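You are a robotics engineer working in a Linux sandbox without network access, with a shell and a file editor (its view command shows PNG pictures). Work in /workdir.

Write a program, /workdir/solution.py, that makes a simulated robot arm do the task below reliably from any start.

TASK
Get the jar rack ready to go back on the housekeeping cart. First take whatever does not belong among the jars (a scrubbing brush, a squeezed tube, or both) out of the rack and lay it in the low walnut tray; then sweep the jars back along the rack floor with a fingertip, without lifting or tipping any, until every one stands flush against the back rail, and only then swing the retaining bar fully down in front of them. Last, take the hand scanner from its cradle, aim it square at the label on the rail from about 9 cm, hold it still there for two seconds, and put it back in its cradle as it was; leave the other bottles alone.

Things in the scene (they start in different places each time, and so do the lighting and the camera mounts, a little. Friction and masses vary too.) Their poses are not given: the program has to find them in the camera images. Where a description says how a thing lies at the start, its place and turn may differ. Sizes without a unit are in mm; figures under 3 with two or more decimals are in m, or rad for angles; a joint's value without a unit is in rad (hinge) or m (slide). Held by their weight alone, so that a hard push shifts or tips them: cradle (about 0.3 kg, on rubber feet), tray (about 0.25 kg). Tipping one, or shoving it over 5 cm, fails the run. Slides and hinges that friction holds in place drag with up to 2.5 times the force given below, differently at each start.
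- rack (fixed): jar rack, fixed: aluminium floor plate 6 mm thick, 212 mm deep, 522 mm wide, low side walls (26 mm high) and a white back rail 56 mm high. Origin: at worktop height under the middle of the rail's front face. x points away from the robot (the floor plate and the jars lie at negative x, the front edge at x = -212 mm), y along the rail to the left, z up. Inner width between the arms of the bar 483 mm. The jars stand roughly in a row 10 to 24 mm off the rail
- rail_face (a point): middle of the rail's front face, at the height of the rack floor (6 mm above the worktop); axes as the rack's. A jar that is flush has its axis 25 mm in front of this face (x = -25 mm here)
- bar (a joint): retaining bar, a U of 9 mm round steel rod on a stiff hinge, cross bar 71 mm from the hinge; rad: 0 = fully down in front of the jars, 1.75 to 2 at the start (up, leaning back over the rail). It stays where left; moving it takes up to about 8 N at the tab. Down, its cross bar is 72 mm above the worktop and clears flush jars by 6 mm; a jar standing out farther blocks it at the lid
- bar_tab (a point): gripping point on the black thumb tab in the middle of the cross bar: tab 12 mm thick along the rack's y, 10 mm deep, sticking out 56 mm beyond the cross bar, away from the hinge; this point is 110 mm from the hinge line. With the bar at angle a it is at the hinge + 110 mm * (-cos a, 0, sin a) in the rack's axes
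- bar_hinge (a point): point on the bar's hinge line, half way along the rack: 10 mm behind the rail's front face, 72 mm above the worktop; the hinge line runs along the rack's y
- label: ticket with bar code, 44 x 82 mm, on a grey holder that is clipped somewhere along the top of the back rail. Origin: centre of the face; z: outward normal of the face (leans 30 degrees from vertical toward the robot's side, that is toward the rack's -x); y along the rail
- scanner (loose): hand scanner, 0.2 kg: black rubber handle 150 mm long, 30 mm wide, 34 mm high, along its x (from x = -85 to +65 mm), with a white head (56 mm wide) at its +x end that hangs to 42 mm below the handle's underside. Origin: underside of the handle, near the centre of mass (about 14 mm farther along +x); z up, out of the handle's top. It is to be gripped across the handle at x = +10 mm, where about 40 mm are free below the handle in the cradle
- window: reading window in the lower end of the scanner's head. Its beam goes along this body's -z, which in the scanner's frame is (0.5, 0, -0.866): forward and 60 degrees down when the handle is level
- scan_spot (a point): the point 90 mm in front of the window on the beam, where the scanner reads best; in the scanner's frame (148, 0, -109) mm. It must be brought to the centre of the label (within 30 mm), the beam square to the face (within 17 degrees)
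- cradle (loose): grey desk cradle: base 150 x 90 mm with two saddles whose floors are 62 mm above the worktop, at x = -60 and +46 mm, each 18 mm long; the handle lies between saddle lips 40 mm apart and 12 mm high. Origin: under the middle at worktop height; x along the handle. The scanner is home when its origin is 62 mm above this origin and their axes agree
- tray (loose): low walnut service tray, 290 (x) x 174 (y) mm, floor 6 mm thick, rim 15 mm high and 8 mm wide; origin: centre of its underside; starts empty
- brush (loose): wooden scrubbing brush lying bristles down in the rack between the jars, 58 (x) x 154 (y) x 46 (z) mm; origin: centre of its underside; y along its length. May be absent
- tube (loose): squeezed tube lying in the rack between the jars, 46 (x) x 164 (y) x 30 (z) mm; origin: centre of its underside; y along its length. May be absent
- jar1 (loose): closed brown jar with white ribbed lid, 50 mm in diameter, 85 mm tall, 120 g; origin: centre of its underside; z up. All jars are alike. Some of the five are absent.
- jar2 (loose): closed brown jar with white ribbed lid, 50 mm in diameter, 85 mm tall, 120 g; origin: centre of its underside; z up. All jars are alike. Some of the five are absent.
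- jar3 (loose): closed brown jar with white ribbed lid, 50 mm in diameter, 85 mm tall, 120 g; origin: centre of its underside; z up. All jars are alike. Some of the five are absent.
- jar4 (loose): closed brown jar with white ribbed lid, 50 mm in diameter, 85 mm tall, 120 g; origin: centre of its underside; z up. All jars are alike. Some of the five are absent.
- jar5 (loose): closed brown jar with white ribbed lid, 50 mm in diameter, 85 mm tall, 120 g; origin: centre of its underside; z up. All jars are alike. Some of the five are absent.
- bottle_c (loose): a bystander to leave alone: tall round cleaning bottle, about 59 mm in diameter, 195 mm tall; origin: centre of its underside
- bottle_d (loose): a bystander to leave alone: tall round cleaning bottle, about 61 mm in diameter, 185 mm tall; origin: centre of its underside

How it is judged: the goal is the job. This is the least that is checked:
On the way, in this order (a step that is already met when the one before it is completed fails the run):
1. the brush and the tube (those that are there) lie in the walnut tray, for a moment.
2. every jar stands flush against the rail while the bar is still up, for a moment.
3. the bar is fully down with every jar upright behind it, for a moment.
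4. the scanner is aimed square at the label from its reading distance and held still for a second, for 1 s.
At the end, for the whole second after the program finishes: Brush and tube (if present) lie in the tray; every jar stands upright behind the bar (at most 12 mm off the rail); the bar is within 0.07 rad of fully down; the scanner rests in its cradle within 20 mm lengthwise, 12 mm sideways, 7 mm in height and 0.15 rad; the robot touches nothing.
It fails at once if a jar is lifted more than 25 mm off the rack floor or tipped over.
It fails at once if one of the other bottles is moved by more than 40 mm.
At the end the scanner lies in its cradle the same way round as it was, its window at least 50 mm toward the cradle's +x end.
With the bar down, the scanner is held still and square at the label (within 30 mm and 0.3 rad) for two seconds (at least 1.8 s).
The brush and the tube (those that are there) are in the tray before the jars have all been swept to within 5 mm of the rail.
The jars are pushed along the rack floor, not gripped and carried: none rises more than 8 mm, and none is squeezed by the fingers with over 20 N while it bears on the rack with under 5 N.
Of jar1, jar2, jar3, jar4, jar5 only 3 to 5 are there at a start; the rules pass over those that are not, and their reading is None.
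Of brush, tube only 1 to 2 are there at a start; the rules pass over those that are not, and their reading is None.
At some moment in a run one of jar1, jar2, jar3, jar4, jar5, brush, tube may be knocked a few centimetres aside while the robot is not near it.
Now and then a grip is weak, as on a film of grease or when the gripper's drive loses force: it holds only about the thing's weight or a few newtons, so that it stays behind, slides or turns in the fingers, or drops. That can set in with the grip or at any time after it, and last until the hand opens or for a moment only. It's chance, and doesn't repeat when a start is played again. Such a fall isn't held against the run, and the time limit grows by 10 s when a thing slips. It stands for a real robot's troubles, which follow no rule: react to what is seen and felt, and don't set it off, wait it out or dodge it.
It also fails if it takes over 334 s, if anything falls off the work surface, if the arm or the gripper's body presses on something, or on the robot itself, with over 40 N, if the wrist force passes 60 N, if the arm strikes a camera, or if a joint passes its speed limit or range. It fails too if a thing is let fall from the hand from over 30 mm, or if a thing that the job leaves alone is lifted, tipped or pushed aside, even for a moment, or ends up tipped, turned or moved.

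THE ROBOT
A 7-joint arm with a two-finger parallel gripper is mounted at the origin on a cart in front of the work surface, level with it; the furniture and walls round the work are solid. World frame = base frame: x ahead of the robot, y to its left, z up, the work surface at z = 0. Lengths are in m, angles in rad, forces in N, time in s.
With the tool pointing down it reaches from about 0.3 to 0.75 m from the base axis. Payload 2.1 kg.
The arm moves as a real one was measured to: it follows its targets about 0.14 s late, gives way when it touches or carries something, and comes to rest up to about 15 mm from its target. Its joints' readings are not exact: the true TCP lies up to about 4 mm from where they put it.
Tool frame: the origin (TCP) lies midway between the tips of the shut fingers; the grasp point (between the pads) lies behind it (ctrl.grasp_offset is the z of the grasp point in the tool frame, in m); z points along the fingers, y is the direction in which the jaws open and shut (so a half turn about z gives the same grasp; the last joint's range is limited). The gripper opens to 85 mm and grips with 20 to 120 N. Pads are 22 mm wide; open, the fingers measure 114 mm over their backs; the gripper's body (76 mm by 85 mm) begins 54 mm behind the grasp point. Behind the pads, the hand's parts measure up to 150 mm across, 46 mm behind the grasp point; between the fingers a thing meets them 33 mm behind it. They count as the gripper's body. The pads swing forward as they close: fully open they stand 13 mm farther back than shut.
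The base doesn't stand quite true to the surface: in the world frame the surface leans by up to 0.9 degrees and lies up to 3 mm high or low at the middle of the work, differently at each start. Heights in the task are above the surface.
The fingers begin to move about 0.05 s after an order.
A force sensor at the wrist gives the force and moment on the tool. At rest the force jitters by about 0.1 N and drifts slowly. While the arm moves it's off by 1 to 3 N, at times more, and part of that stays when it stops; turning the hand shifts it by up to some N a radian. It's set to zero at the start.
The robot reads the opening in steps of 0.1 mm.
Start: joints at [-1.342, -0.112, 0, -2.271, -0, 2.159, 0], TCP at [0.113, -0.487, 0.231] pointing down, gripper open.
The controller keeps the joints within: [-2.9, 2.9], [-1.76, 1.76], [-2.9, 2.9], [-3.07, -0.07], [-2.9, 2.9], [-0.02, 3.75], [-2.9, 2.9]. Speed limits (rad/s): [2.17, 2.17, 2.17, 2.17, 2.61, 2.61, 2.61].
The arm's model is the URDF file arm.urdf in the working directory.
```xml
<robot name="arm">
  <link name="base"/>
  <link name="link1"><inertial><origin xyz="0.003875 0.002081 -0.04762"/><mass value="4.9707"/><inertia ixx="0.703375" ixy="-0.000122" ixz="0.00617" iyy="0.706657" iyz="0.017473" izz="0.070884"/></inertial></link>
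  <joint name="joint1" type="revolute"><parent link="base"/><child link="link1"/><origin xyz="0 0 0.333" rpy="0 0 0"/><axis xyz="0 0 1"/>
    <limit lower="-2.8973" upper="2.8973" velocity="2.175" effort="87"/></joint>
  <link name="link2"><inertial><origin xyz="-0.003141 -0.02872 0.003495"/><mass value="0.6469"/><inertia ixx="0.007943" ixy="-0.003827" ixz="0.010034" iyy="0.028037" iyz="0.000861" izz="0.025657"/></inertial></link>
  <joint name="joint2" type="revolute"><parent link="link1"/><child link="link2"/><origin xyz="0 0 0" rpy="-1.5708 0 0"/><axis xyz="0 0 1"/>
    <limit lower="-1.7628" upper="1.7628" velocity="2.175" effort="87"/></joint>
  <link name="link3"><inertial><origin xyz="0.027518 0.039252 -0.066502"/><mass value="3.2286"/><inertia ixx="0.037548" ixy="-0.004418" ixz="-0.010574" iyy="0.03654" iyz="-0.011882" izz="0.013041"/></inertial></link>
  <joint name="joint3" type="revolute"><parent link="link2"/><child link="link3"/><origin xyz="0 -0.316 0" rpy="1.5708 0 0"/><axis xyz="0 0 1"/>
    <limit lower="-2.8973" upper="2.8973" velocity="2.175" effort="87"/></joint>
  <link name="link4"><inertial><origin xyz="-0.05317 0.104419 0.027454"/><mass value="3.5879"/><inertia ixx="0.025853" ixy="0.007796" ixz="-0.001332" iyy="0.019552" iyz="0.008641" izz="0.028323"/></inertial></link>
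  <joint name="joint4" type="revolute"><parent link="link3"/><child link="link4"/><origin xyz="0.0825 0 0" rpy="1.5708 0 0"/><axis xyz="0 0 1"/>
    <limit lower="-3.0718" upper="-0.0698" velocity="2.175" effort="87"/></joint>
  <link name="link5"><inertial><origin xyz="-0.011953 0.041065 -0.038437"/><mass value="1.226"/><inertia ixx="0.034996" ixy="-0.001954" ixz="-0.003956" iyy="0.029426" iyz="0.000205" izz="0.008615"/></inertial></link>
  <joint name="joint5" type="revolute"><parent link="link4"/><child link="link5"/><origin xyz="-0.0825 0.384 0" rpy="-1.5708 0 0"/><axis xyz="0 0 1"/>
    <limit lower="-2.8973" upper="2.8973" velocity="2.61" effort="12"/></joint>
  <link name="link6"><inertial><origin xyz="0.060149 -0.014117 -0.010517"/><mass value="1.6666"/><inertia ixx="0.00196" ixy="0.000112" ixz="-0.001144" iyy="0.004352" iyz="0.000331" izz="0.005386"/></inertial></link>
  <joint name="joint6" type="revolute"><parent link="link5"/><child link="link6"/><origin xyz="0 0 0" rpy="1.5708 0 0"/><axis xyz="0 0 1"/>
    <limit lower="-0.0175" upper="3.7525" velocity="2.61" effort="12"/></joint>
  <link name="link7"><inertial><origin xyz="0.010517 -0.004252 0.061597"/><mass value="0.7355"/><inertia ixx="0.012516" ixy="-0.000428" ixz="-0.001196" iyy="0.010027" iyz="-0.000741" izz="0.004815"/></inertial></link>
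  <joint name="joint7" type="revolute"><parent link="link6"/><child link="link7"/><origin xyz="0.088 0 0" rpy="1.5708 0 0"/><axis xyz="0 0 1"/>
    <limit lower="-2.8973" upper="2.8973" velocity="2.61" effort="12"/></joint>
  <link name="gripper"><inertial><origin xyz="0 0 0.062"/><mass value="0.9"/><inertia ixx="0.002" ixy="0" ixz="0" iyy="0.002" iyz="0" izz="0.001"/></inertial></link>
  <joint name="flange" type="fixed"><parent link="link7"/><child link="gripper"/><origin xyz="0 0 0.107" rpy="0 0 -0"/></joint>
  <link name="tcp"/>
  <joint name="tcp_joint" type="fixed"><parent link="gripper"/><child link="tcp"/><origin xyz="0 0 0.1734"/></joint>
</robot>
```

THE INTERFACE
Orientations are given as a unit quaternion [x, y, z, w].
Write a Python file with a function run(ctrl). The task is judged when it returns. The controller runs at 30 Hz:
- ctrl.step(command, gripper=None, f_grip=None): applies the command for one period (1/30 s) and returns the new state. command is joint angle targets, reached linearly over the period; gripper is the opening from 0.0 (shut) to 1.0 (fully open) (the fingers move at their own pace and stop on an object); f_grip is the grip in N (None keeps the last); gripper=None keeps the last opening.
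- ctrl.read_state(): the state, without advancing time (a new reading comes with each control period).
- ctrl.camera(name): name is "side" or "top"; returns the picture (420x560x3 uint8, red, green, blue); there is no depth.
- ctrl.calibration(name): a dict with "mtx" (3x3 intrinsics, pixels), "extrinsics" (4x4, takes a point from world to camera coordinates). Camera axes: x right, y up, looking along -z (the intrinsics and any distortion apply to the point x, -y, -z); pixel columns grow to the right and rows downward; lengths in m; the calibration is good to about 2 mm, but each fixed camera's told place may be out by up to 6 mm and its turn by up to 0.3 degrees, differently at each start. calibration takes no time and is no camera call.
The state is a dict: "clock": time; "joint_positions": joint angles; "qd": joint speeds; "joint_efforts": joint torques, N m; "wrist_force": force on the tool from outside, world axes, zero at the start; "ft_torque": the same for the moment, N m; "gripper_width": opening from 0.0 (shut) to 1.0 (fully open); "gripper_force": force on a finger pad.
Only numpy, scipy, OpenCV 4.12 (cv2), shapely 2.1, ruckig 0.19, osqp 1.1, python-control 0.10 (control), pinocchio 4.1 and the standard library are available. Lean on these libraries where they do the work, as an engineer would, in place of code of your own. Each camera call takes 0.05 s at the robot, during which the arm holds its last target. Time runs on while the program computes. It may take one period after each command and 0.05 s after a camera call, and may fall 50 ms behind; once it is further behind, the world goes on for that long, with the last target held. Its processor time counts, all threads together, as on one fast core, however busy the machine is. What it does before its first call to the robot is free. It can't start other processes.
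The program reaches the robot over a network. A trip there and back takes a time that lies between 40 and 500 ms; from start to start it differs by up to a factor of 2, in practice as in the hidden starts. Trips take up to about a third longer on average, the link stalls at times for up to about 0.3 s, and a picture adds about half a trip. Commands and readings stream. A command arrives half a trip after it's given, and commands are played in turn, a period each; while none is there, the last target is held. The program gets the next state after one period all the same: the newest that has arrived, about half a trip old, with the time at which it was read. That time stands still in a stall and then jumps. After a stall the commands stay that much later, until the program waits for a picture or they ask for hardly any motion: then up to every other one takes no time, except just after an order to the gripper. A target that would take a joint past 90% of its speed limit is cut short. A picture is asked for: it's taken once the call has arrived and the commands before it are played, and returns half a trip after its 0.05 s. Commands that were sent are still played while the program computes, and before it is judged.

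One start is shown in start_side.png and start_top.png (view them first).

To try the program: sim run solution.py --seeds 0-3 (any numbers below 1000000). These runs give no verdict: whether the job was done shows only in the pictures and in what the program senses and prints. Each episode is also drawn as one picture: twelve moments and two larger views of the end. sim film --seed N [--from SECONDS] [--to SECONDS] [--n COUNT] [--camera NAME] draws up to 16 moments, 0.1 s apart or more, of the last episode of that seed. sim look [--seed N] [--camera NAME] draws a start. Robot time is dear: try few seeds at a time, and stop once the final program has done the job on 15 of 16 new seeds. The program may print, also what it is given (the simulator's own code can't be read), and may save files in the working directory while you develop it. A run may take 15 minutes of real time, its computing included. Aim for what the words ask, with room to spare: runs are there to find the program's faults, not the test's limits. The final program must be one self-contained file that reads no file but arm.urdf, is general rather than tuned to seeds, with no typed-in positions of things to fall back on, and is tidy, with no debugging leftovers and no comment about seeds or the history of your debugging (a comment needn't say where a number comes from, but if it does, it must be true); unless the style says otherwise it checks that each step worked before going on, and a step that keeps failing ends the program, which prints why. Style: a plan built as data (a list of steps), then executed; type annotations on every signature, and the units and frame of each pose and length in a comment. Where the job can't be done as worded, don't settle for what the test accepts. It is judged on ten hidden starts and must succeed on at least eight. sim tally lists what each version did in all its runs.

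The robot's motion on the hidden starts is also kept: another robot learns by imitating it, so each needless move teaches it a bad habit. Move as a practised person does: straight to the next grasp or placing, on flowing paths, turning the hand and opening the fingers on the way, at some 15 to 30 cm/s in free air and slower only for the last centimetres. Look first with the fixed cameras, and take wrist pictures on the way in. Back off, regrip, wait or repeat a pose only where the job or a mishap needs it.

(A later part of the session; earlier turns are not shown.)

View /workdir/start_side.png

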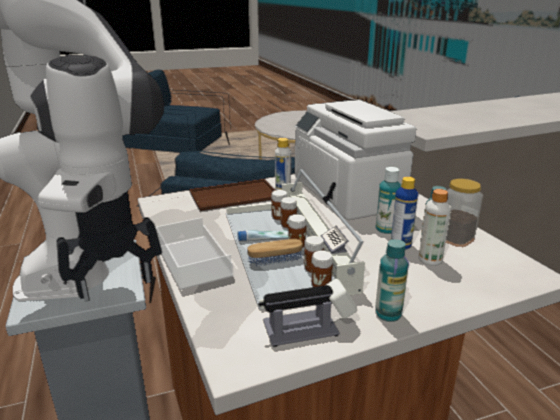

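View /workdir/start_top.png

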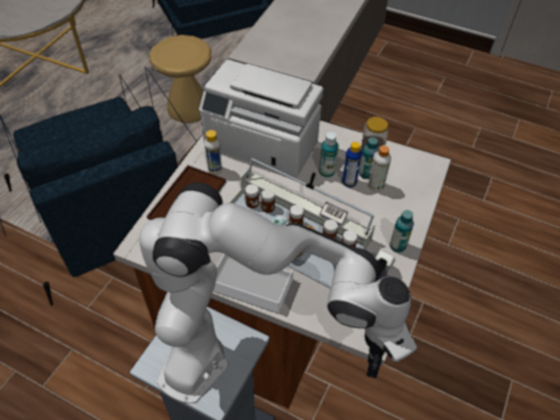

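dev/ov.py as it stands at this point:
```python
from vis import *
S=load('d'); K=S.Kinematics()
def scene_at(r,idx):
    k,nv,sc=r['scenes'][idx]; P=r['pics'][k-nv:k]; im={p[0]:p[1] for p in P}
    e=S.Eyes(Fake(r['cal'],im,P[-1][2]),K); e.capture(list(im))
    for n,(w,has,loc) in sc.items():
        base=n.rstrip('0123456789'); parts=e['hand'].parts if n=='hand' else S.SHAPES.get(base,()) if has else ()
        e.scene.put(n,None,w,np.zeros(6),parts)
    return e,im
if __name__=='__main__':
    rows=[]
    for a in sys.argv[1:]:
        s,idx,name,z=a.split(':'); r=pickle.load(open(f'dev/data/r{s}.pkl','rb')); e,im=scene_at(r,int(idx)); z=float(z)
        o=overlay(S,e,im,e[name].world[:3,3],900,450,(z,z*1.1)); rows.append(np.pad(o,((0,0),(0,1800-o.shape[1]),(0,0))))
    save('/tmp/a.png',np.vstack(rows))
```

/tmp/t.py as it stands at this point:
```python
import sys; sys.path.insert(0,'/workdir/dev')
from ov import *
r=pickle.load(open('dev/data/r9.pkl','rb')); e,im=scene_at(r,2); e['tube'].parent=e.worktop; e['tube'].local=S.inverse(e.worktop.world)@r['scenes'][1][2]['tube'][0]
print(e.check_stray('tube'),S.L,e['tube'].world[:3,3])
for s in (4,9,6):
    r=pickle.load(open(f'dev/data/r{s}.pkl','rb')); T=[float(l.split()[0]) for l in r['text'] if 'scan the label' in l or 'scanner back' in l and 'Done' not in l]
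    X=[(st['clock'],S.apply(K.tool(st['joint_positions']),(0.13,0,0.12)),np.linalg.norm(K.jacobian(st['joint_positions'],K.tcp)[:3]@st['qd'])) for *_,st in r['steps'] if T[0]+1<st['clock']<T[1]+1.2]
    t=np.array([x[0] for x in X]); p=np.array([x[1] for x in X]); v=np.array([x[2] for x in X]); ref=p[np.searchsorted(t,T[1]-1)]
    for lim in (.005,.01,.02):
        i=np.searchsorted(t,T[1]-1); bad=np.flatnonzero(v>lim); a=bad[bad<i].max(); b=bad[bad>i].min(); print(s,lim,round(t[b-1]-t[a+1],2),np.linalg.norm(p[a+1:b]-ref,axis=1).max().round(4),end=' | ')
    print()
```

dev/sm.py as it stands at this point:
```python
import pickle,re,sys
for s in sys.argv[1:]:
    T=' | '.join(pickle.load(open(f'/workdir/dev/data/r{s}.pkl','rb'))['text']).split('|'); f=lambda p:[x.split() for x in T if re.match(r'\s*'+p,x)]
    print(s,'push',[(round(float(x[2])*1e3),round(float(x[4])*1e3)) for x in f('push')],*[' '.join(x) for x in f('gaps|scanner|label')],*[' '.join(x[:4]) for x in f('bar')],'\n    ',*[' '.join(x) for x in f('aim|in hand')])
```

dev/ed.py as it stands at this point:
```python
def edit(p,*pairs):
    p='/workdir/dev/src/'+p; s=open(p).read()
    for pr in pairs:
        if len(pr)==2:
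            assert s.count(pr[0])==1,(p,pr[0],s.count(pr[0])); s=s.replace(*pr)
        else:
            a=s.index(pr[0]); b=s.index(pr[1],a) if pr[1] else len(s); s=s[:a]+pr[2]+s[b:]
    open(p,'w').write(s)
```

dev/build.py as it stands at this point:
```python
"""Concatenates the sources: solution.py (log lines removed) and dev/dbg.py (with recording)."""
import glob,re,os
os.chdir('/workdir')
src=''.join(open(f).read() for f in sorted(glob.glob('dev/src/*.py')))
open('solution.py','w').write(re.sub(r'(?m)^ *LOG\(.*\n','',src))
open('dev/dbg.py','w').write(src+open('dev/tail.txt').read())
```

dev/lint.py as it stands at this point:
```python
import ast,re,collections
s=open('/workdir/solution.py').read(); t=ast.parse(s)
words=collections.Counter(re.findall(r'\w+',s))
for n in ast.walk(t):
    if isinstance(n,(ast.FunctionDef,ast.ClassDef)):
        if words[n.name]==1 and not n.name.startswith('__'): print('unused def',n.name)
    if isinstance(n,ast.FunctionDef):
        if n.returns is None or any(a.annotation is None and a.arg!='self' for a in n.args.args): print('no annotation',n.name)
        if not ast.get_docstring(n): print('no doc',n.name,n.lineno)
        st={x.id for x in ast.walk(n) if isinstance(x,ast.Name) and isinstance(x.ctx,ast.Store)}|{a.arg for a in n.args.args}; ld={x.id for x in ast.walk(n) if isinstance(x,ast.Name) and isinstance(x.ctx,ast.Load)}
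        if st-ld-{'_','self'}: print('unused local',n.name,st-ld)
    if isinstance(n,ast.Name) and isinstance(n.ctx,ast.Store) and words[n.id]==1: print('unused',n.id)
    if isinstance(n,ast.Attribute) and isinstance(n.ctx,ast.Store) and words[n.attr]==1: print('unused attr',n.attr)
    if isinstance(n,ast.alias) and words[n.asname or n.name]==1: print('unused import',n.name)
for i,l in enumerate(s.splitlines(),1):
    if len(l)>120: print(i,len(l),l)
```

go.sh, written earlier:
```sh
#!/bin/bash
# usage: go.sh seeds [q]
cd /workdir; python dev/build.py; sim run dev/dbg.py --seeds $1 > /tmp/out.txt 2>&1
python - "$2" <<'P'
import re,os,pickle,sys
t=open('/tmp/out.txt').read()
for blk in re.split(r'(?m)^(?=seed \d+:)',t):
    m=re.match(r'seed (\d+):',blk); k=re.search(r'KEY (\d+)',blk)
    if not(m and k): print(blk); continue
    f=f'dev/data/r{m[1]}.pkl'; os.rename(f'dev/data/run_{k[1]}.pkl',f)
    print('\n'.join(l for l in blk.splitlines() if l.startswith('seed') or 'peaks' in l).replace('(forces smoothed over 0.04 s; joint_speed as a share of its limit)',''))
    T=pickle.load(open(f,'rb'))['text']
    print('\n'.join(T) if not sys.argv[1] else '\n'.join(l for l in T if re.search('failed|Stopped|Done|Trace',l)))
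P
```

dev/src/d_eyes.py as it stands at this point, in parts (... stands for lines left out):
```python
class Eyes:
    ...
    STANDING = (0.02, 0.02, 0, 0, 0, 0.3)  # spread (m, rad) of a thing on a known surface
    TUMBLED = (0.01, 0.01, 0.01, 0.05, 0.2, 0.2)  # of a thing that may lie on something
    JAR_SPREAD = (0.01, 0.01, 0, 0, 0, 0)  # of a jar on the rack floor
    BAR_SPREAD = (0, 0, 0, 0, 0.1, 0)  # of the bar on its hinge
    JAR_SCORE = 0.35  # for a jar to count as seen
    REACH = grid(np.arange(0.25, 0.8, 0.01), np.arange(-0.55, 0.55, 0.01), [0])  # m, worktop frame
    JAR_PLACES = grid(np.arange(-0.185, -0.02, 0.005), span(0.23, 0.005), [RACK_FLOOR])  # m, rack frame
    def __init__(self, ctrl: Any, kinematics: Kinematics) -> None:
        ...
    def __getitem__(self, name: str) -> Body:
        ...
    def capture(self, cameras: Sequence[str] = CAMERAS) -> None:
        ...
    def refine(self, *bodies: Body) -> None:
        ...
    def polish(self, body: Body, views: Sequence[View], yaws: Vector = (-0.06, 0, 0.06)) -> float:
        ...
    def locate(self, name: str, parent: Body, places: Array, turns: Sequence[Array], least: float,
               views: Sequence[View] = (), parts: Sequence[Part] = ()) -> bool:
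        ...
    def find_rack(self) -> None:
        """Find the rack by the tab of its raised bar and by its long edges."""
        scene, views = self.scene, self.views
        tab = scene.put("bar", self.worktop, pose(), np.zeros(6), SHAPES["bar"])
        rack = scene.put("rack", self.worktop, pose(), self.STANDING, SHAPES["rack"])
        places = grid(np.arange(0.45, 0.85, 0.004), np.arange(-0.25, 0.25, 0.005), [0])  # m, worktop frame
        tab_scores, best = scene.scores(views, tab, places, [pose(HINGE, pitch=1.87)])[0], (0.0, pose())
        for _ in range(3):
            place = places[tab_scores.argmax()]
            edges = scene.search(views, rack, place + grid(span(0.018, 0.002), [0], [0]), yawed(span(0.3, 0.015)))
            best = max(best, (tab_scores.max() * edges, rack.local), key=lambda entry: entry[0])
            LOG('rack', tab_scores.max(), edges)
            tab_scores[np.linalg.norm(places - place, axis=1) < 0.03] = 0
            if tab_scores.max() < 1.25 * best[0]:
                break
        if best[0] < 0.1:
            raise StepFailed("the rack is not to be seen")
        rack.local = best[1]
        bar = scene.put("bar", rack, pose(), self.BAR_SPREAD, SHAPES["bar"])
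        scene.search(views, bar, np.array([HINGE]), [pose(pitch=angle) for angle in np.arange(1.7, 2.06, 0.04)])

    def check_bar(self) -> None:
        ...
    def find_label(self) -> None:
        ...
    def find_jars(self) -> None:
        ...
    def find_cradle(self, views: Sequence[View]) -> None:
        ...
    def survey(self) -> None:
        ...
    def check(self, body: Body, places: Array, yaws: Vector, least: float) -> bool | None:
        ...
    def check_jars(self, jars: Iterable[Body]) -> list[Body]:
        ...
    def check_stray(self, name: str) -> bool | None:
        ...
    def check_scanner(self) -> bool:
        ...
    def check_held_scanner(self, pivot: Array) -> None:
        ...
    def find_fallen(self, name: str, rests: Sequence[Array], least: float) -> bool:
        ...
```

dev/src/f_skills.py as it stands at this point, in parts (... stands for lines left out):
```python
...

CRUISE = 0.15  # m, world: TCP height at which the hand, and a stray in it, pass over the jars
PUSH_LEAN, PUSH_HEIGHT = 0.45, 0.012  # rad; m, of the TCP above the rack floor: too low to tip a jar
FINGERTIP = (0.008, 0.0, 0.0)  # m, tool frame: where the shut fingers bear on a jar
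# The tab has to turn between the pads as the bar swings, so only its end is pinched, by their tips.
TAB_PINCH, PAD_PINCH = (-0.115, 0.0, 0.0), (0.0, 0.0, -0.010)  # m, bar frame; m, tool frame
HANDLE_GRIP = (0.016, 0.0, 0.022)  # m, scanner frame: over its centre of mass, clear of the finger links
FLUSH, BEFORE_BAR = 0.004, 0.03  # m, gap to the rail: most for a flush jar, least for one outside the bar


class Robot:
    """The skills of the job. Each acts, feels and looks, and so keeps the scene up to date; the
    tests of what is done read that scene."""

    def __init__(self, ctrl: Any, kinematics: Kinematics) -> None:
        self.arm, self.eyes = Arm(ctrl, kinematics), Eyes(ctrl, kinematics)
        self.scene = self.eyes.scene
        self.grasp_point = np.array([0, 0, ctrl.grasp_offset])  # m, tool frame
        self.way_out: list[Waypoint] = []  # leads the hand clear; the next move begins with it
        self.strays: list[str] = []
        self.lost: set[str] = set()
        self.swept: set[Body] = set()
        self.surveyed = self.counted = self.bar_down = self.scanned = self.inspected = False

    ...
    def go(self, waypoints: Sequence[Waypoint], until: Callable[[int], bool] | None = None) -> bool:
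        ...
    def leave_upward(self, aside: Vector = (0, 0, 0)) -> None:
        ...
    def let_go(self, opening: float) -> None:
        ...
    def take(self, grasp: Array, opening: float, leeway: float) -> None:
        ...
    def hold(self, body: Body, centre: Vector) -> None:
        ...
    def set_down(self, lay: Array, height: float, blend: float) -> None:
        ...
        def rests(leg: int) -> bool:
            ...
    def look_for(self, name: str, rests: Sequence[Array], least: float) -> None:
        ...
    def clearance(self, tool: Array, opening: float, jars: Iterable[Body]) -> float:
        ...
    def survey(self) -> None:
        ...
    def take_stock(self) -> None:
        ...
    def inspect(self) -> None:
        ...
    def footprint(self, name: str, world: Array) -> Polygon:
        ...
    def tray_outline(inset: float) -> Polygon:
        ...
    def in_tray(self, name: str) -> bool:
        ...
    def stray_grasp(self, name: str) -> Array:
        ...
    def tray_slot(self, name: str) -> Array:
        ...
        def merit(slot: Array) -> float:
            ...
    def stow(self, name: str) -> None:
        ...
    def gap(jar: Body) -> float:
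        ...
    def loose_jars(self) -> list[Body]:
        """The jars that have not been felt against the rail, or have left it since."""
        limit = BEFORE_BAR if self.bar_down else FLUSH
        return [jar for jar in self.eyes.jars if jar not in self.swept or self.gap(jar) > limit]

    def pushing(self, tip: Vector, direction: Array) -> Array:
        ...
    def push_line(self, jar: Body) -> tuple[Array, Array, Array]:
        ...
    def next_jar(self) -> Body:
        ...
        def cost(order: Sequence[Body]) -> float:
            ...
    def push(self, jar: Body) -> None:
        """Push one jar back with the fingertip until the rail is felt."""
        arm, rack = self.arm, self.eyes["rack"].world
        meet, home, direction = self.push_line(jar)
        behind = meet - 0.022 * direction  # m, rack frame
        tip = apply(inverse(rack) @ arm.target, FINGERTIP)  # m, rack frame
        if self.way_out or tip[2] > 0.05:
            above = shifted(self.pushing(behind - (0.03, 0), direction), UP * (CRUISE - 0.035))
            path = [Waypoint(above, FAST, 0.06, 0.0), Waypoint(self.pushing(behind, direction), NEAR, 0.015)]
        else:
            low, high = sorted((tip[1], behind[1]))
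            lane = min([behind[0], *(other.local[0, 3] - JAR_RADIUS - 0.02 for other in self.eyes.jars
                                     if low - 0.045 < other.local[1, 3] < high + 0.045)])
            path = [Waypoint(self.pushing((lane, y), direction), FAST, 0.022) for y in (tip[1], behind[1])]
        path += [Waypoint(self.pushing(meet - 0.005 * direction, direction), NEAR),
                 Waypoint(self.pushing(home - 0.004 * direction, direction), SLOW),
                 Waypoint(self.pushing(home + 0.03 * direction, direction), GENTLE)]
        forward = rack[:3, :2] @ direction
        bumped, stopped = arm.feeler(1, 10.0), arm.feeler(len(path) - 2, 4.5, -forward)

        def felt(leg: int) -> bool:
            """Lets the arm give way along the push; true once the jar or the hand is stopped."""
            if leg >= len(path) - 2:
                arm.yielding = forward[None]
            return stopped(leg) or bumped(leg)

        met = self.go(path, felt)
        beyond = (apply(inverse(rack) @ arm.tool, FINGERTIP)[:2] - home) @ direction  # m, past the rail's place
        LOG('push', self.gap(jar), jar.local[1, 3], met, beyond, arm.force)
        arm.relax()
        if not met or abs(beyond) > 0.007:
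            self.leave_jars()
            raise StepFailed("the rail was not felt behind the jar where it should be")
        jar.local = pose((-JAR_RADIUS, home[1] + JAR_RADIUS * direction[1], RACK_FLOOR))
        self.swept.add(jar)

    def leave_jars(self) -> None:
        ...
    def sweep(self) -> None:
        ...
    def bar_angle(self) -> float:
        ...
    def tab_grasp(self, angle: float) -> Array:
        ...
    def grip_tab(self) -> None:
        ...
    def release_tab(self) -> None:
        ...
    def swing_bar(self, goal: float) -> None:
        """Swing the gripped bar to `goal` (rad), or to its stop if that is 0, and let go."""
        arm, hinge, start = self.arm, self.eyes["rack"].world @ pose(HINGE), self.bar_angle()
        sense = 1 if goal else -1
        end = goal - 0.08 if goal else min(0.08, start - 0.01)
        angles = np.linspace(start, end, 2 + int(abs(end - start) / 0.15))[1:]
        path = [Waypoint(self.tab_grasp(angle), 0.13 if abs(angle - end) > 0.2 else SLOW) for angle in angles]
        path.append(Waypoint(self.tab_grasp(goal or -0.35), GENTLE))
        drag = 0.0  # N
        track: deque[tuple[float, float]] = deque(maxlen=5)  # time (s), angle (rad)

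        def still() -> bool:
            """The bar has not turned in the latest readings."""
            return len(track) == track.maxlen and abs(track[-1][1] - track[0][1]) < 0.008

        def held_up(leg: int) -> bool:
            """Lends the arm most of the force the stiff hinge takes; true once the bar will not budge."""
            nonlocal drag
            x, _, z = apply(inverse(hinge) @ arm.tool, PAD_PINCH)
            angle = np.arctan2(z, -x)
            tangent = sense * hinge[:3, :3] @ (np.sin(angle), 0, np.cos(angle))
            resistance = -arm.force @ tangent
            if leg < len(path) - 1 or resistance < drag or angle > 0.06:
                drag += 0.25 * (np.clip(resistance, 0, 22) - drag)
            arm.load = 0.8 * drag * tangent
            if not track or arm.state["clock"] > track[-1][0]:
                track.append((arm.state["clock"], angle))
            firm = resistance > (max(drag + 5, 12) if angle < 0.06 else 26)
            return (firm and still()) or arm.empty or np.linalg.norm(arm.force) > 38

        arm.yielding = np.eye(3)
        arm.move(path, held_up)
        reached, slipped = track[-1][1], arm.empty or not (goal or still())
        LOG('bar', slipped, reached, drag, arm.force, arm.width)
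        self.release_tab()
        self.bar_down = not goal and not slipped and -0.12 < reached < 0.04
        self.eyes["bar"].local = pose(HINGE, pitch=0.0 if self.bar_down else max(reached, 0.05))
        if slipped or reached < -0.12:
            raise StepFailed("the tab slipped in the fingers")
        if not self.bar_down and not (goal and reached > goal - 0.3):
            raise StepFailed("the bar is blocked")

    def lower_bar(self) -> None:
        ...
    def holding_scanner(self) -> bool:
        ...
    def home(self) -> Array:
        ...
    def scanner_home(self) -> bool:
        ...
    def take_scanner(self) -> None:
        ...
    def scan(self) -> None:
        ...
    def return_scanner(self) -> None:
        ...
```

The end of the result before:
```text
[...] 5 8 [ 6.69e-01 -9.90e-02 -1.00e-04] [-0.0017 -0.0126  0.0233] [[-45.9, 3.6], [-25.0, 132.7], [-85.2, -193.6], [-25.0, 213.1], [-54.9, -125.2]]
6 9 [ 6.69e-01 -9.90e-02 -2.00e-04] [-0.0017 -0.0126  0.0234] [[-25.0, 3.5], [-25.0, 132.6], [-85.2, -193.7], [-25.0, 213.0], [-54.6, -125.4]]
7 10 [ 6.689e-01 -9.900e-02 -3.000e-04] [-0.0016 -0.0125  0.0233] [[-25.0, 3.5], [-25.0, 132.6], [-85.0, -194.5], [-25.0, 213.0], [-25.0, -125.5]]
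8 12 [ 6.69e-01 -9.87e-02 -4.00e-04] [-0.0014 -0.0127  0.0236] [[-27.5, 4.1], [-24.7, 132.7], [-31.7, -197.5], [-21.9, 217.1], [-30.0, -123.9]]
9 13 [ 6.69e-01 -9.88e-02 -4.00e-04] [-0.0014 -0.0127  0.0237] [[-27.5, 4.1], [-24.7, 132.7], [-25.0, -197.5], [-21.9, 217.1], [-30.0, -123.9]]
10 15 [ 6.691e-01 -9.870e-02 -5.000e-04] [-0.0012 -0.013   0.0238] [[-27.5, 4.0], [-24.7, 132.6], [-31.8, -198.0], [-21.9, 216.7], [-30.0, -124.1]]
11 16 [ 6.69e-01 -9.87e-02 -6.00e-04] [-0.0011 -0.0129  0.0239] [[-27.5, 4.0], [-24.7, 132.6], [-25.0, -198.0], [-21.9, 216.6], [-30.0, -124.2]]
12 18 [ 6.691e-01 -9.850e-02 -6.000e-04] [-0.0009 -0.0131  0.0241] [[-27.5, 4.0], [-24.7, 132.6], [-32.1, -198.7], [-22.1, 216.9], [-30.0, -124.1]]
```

```bash
cd /workdir/dev; python ov.py 110:1:rack:4.5 110:3:rack:4.5
```

View /tmp/a.png

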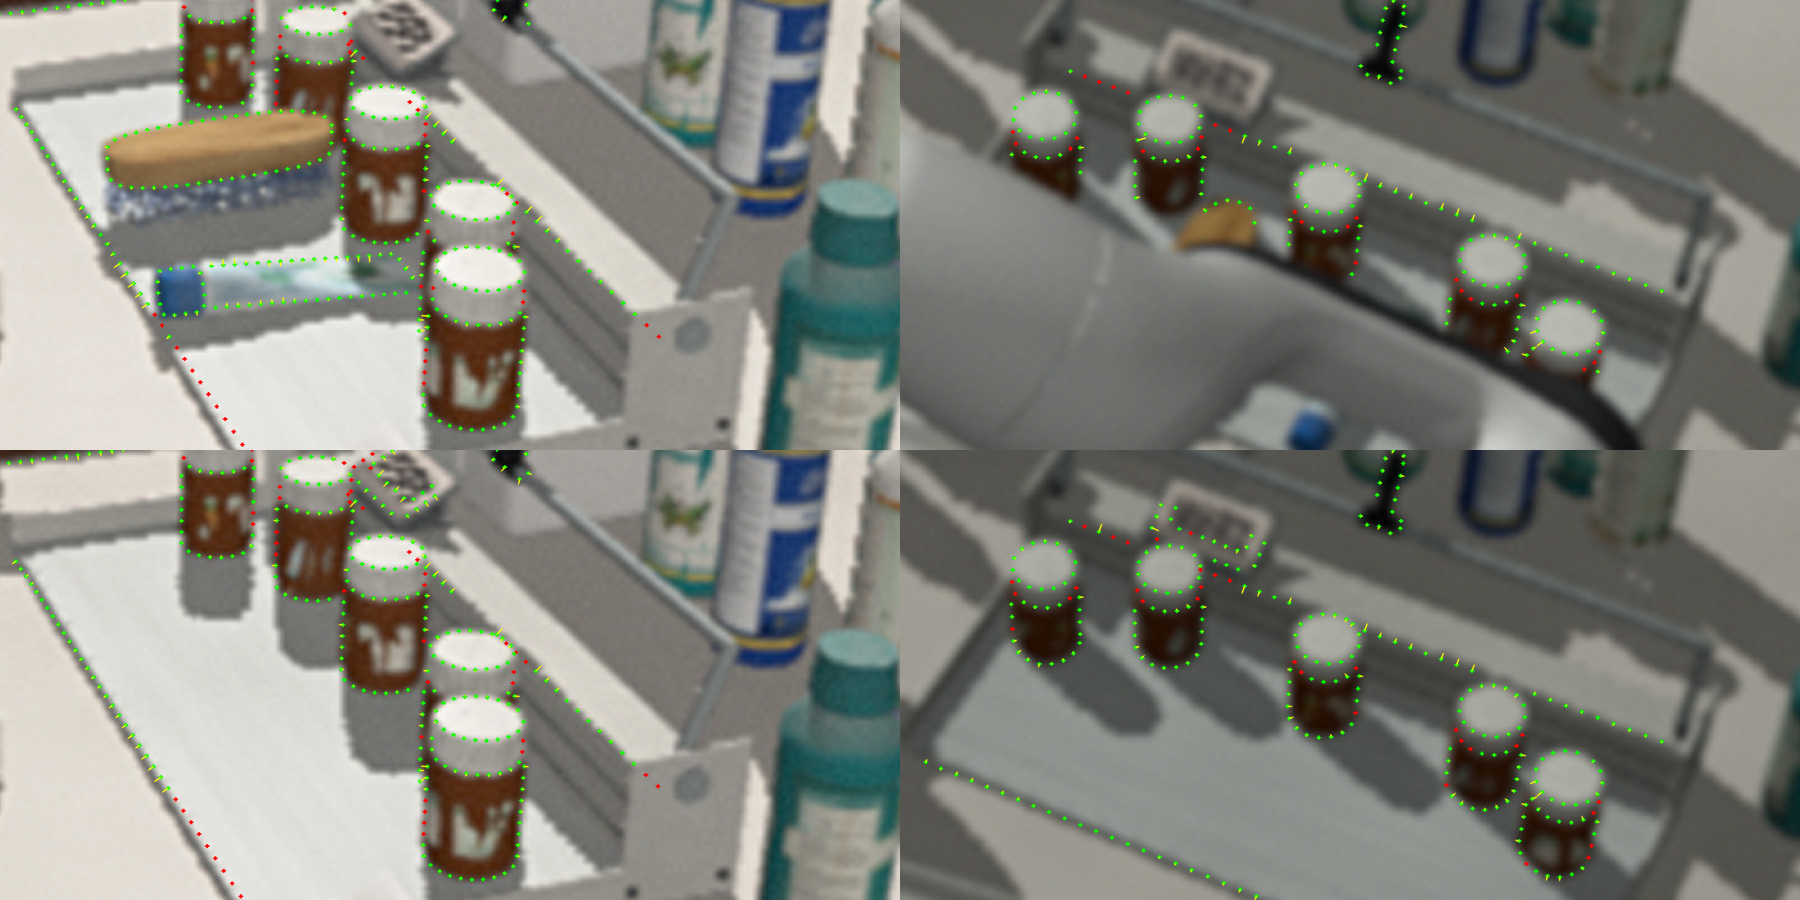

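```bash
cd /workdir; cat > /tmp/t.py <<'E'
import sys; sys.path.insert(0,'/workdir/dev')
from ov import *
r=pickle.load(open('dev/data/r110.pkl','rb')); P=r['pics'][:2]; im={p[0]:p[1] for p in P}
pickle.dump((r['cal'],im,P[-1][2]),open('dev/data/s110.pkl','wb'))
e=S.Eyes(Fake(r['cal'],im,P[-1][2]),K); e.capture(); e.scene.fit(e.views,[e['hand']],(6,4,2),keep=False); e.find_rack(); rack=e['rack']; print(rack.local[:3,3],S.heading(rack.local))
ys=S.span(.09,.015); xs=S.span(.012,.002)
sc=e.scene.scores(e.views,rack,rack.local[:3,3]+S.grid(xs,[0],[0]),S.yawed(ys)); np.set_printoptions(linewidth=200); print(xs*1e3)
for y,row in zip(ys,sc): print(f'{y:6.3f}',(row*100).astype(int))
n0=e.scene.nudge
e=S.Eyes(Fake(r['cal'],im,P[-1][2]),K)
n0=e.scene.nudge
def nd(c):
    n0(c)
    if 'rack' in e.scene.bodies: print(e['rack'].local[:3,3].round(4),round(S.heading(e['rack'].local),4))
e.scene.nudge=nd; e.survey()
rows=[cv2.resize(im['side'][150:330,200:420],None,fx=4,fy=4,interpolation=cv2.INTER_CUBIC),cv2.resize(im['top'][130:310,180:400],None,fx=4,fy=4,interpolation=cv2.INTER_CUBIC)]
save('/tmp/a.png',np.hstack(rows))
E
python /tmp/t.py
```

View /tmp/a.png

```text
[ 0.666 -0.1    0.   ] 0.0
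[-12. -10.  -8.  -6.  -4.  -2.   0.   2.   4.   6.   8.  10.  12.]
-0.090 [15 16 16 17 17 18 21 23 26 28 26 25 26]
-0.075 [17 16 17 18 19 19 22 25 28 28 27 26 28]
-0.060 [17 18 19 19 19 22 25 30 30 29 29 31 30]
-0.045 [13 18 21 23 23 25 29 31 31 29 33 29 27]
-0.030 [13 15 20 25 30 32 33 32 33 34 29 26 27]
-0.015 [13 14 16 24 34 38 38 35 33 24 25 26 27]
 0.000 [14 15 19 23 27 45 46 41 24 24 25 26 28]
 0.015 [15 17 21 24 33 41 43 40 34 26 26 26 26]
 0.030 [17 20 23 30 33 30 34 36 39 33 30 24 24]
 0.045 [19 25 30 30 26 27 30 32 36 36 33 29 26]
 0.060 [26 31 30 24 25 26 27 27 31 32 30 29 26]
 0.075 [29 31 27 23 25 28 27 24 26 28 29 27 25]
 0.090 [31 29 23 23 27 26 25 21 24 26 27 25 24]
[ 0.669  -0.0995  0.    ] 0.0117
[ 0.6697 -0.0986  0.    ] 0.0167
[ 0.6704 -0.0986 -0.    ] 0.0213
[ 0.6709 -0.0985 -0.    ] 0.0244
```

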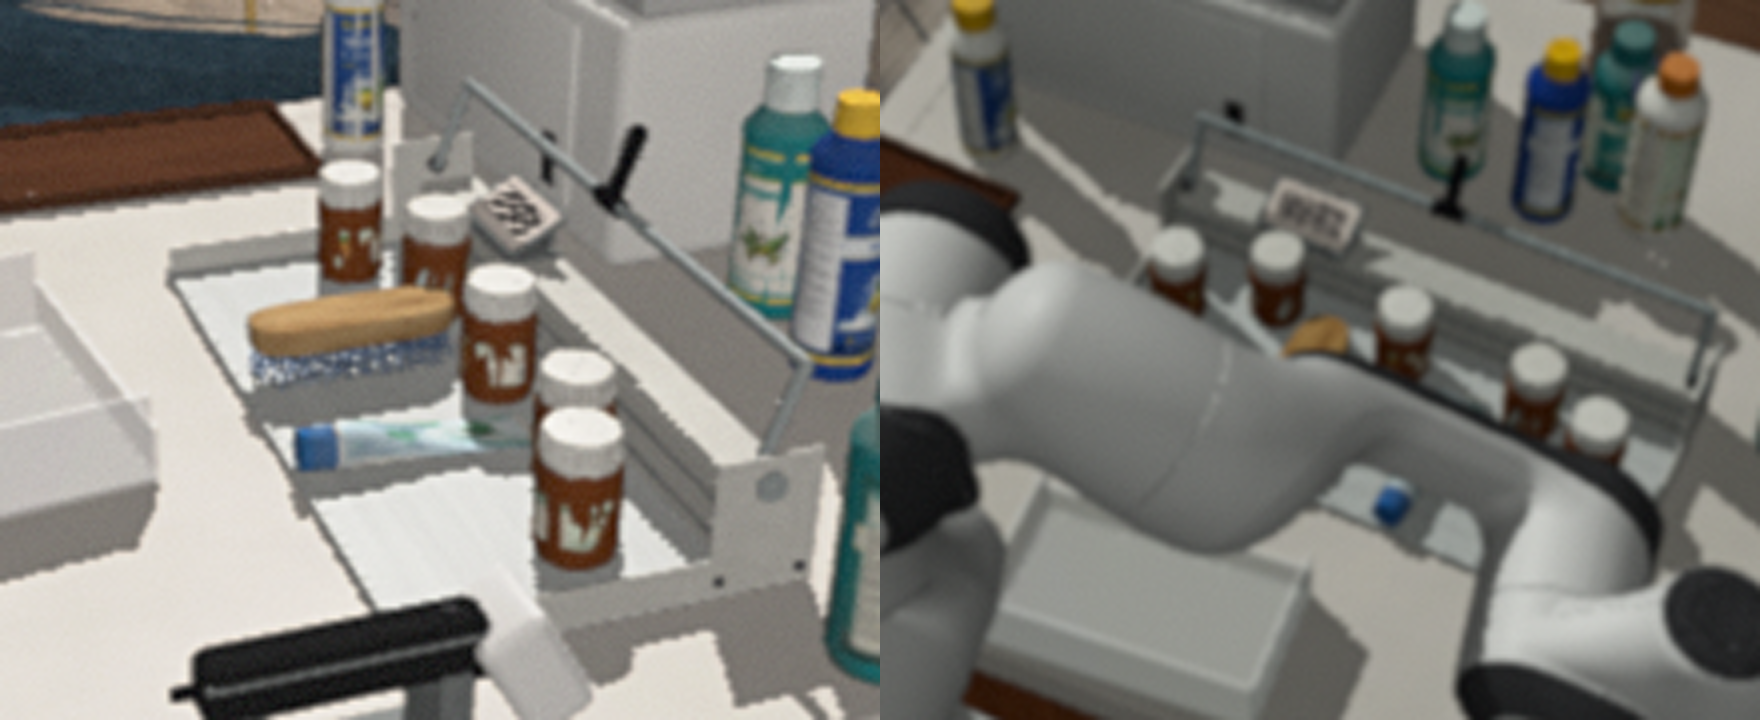

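```bash
cd /workdir; cat > /tmp/t.py <<'E'
import sys; sys.path.insert(0,'/workdir/dev')
from ov import *
from dataclasses import replace
full=S.SHAPES['rack']
for s in [*range(24),110]:
    cal,im,st=pickle.load(open(f'dev/data/s{s}.pkl','rb')); out=[]
    for mode in range(3):
        e=S.Eyes(Fake(cal,im,st),K); f0=e.find_rack
        def fr():
            f0(); out.append((e['rack'].local[0,3],S.heading(e['rack'].local))) if mode==0 else None
            e['rack'].parts=[full,full[1:],full[:1]][mode]
        e.find_rack=fr; e.survey(); out.append((e['rack'].local[0,3],S.heading(e['rack'].local)))
    o=np.array(out); d=(o-o[1])*1e3; print(s,'coarse',d[0].round(0),'front only',d[2].round(0),'rail only',d[3].round(0))
E
python /tmp/t.py; python dev/sm.py 0 1 2 4 5 6 9 10 12 19 23 | grep -v '^  ' | cut -c1-170
```

```text
0 coarse [ 1. -4.] front only [-0. -0.] rail only [-1.  2.]
1 coarse [1. 5.] front only [0. 0.] rail only [-2.  1.]
2 coarse [-0. -4.] front only [1. 2.] rail only [-1.  3.]
3 coarse [-3. -8.] front only [ 0. -0.] rail only [ -1. -10.]
4 coarse [1. 3.] front only [1. 2.] rail only [-1.  2.]
5 coarse [  0. -12.] front only [0. 1.] rail only [-2.  1.]
6 coarse [ 1. -6.] front only [ 0. -1.] rail only [-2. -0.]
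7 coarse [ -0. -11.] front only [-0.  1.] rail only [-1.  0.]
8 coarse [-1.  9.] front only [0. 0.] rail only [-1. -0.]
9 coarse [ 2. -9.] front only [1. 2.] rail only [-2.  3.]
10 coarse [-1. -8.] front only [ 0. -1.] rail only [-2.  1.]
11 coarse [-2. -2.] front only [-0. -2.] rail only [ 1. -1.]
12 coarse [-2. 10.] front only [-0.  1.] rail only [-0. -1.]
13 coarse [-2. -2.] front only [-0. -1.] rail only [ 1. -5.]
14 coarse [1. 4.] front only [ 1. -2.] rail only [-1.  0.]
15 coarse [-1. -8.] front only [ 0. -2.] rail only [-2. -3.]
16 coarse [ 0. -5.] front only [ 0. -1.] rail only [-1. -2.]
17 coarse [ 0. -6.] front only [0. 0.] rail only [-0. -0.]
18 coarse [ 1. -1.] front only [ 0. -0.] rail only [-2.  1.]
19 coarse [-0. -1.] front only [0. 0.] rail only [-1. -1.]
20 coarse [1. 4.] front only [ 1. -3.] rail only [-1. -1.]
21 coarse [-0.  0.] front only [ 0. -1.] rail only [-2. -0.]
22 coarse [-1.  7.] front only [0. 2.] rail only [-2.  2.]
23 coarse [-1.  7.] front only [ 0. -1.] rail only [11. -5.]
110 coarse [ -5. -24.] front only [ -4. -23.] rail only [  4. -21.]
0 push [(136, 5), (202, 2), (2, 3), (-131, -4), (-200, 4), (-131, 3)] gaps [np.float64(-1.1), np.float64(0.3), np.float64(-1.0), np.float64(-1.1), np.float64(11.8)] gaps 
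1 push [(216, -2), (130, -2), (-110, -1), (-46, -2)] gaps [np.float64(-0.6), np.float64(1.3), np.float64(-0.3), np.float64(0.8)] bar 0.611 bar False -0.038 3.022 bar 0.43
2 push [(111, -3), (3, -2), (-189, 1), (-127, 0)] gaps [np.float64(-0.6), np.float64(-0.4), np.float64(0.6), np.float64(-0.8)] bar 0.821 bar False -0.029 2.745 bar 0.282 
4 push [(191, 0), (129, 2), (-131, 2), (0, 0)] gaps [-0.1 -0.6 -0.1 1.3] bar 1.007 1.900 bar False -0.044 3.298 
5 push [(174, -2), (4, -1), (-127, 0), (-208, 0)] gaps [np.float64(-1.1), np.float64(-0.6), np.float64(-0.3), np.float64(-0.9)] bar 0.698 bar False -0.029 2.147 bar 0.289
6 push [(147, -1), (196, -1), (-2, -1), (-119, 0)] gaps [-0.7 -1.3 -1.3 -1.1] bar False -0.046 5.093 
9 push [(128, 3), (3, 2), (-187, 2), (-86, 3)] gaps [-0.3 0.2 -0.4 0. ] bar 0.881 1.980 bar 0.860 1.980 bar False -0.058 3.209 
10 push [(184, 0), (-7, 0), (-188, 1), (-130, 1)] gaps [np.float64(0.4), np.float64(-1.2), np.float64(-1.0), np.float64(-0.0)] bar 0.738 bar 0.593 bar False -0.040 1.861 
12 push [(-11, 4), (-131, 4), (-189, 4), (173, 4), (132, 5)] gaps [np.float64(-1.6), np.float64(-1.3), np.float64(-1.9), np.float64(-1.7), np.float64(-1.5)] bar 0.706 bar
19 push [(184, 3), (81, 4), (-163, 2)] gaps [np.float64(-0.1), np.float64(-0.5), np.float64(-1.8)] bar 0.648 bar True -0.071 18.693 bar 0.253 
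23 push [(129, 4), (189, 5), (2, 5), (-128, 4), (-193, 4)] gaps [np.float64(-2.3), np.float64(-1.8), np.float64(-2.2), np.float64(-1.3), np.float64(-2.8)] bar 0.801 bar T
```

```bash
cd /workdir/dev; python - <<'E'
from ed import edit
edit('d_eyes.py',
("""        rack.local = best[1]
""","""        # Shadows can shift the rail's bright top by some mm, so only the floor's front edge is fitted finely.
        scene.put("rack", self.worktop, best[1], (0.005, 0.02, 0, 0, 0, 0.02), SHAPES["rack"][1:])
"""))
edit('f_skills.py',
("FLUSH, BEFORE_BAR =","\n\nclass Robot",
"""# Gaps to the rail (m): most for a flush jar, most that may be the cameras' error, least for a jar outside the bar.
FLUSH, DOUBT, BEFORE_BAR = 0.005, 0.012, 0.03
"""),
("        self.swept: set[Body] = set()\n","        self.swept: dict[Body, float] = {}  # the gap (m) up to which each pushed jar counts as flush\n"),
("""        limit = BEFORE_BAR if self.bar_down else FLUSH
        return [jar for jar in self.eyes.jars if jar not in self.swept or self.gap(jar) > limit]
""","""        return [jar for jar in self.eyes.jars
                if jar not in self.swept or self.gap(jar) > (BEFORE_BAR if self.bar_down else self.swept[jar])]
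"""),
("abs(beyond) > 0.007:","abs(beyond) > DOUBT:"),
("""        self.swept.add(jar)
""","""        # The touch counts for more than the pictures, and a second touch for more still.
        self.swept[jar] = max(-beyond, 0) + (DOUBT if jar in self.swept else FLUSH)
"""),
("""            raise StepFailed("the bar is blocked")
""","""            self.swept = dict.fromkeys(self.swept, FLUSH)
            raise StepFailed("the bar is blocked")
"""))
E
cd ..; python dev/build.py; python dev/lint.py | grep -v 'no doc'; python dev/vis.py $(seq 0 23) 110 | grep '^  ' | cut -c1-30 | tr '\n' ' '; dev/go.sh 110 | cut -c1-700
```

```text
unused def run
unused import annotations
     rack(648,-46,-0.09) brush      rack(654,-12,0.06) brush(      rack(633,-116,0.02) brush      rack(647,21,0.02) brush(-      rack(663,-6,0.07) brush(-      rack(638,-63,-0.03) brush      rack(623,-24,-0.03) brush      rack(660,18,-0.05) brush(      rack(651,-47,0.05) brush(      rack(647,-23,0.05) tube(-      rack(677,-69,0.01) brush(      rack(660,-45,0.07) brush(      rack(636,19,-0.05) brush(      rack(675,14,-0.04) brush(      rack(660,3,0.07) brush(-1      rack(643,-46,-0.08) brush      rack(632,-8,-0.03) tube(-      rack(660,-26,-0.02) brush      rack(666,-25,0.00) brush(      rack(646,17,-0.07) tube(-      rack(664,10,0.01) brush(-      rack(673,3,-0.08) brush(-      rack(649,-37,0.03) brush(      rack(663,2,-0.07) tube(-1      rack(667,-98,0.00) brush( 
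seed 110: ran (51.43 s, 1.82 s of it while the program computed)
  peaks : {'wrist_N': 19.77, 'joint_speed': 0.48}
seed 110 drawn, picture: /workdir/pics/film_60_110.png
  0.0 s: find everything
        rack 0.864 0.469 | brush 0.721 | jar 0.729 | jar 0.715 | jar 0.682 | jar 0.697 | jar 0.560 | tube 0.670 | tray 0.404 | scanner 0.904
  0.0 s: lay the tube in the tray
        laid [ 0.0011  0.0008 -0.0017] [-1.2076 -0.8673  4.3763] 0.034 | check tube 0.564 0.000 | check brush 1.020 0.000 | check jar0 0.897 0.000 | check jar1 0.829 0.000 | check jar2 0.739 0.000 | check jar3 0.853 0.000 | check jar4 0.632 0.000
  9.1 s: lay the brush in the tray
        laid [ 0.0004  0.0015 -0.0025] [-1.2117 -1.4485  8.0252] 0.052 | check tube 0.661 0.000 | check brush 0.514 0.000 | jar 0.877 | jar 0.823 | jar 0.853 | jar 0.845 | jar 0.641 | label 0.683 0.126
 17.2 s: sweep the jars to the rail
        push 0.051 0.213 True 0.002 [-5.4453 -0.707   4.9472] | check jar0 0.927 0.000 | check jar1 0.840 0.000 | check jar3 0.876 0.000 | check jar4 0.493 0.000 | push 0.012 0.131 True 0.001 [-4.7489  0.0579  4.4481] | check jar0 0.922 0.000 | check jar3 0.878 0.000 | check jar4 0.479 0.000 | push 0.017 0.002 True 0.001 [-4.9795 -0.086   3.9552] | check jar3 0.871 0.000 | check jar4 0.509 0.000 | push 0.023 -0.127 True 0.003 [-4.9819  0.8363  4.0439] | check jar3 0.819 0.000 | push 0.053 -0.196 True 0.002 [-5.0596  1.7413  3.5357]
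 30.4 s: swing the bar down
        check jar0 0.833 0.000 | check jar1 0.875 0.000 | check jar2 0.447 0.470 | check jar3 0.621 0.000 | check jar4 0.430 0.441 | gaps [-1.  -0.8 -1.7 -0.8 -1.2] | bar False -0.048 3.875 [-12.8099   0.9138  11.462 ] 0.012
 36.5 s: take the scanner
 39.9 s: scan the label
        in hand 0.602 0.637 [-0.0154 -0.      0.0054] [-0.      0.0011 -0.    ] | aim [ 0.0003 -0.0036 -0.0029] [ 0.007   0.002  -0.0025] | in hand 0.618 0.618 [-0.0147 -0.      0.0057] [-0.     -0.0086 -0.    ] | aim [ 0.0025 -0.0004 -0.0012] [ 0.0029 -0.0079 -0.    ]
 44.9 s: put the scanner back
        laid [ 0.0008 -0.0002  0.0013] [-1.9564  2.0826  5.4634] 0.029
 48.7 s: look the job over
        check tube 1.018 0.000 | check brush 1.020 0.000 | check jar0 0.428 0.417 | check jar1 0.192 0.191 | check jar2 0.212 0.211 | check jar3 0.498 0.000 | check jar4 0.440 0.442 | scanner 0.814 0.844
Done: rack cleared, jars flush, bar down, label scanned, scanner back in its cradle.
end
```

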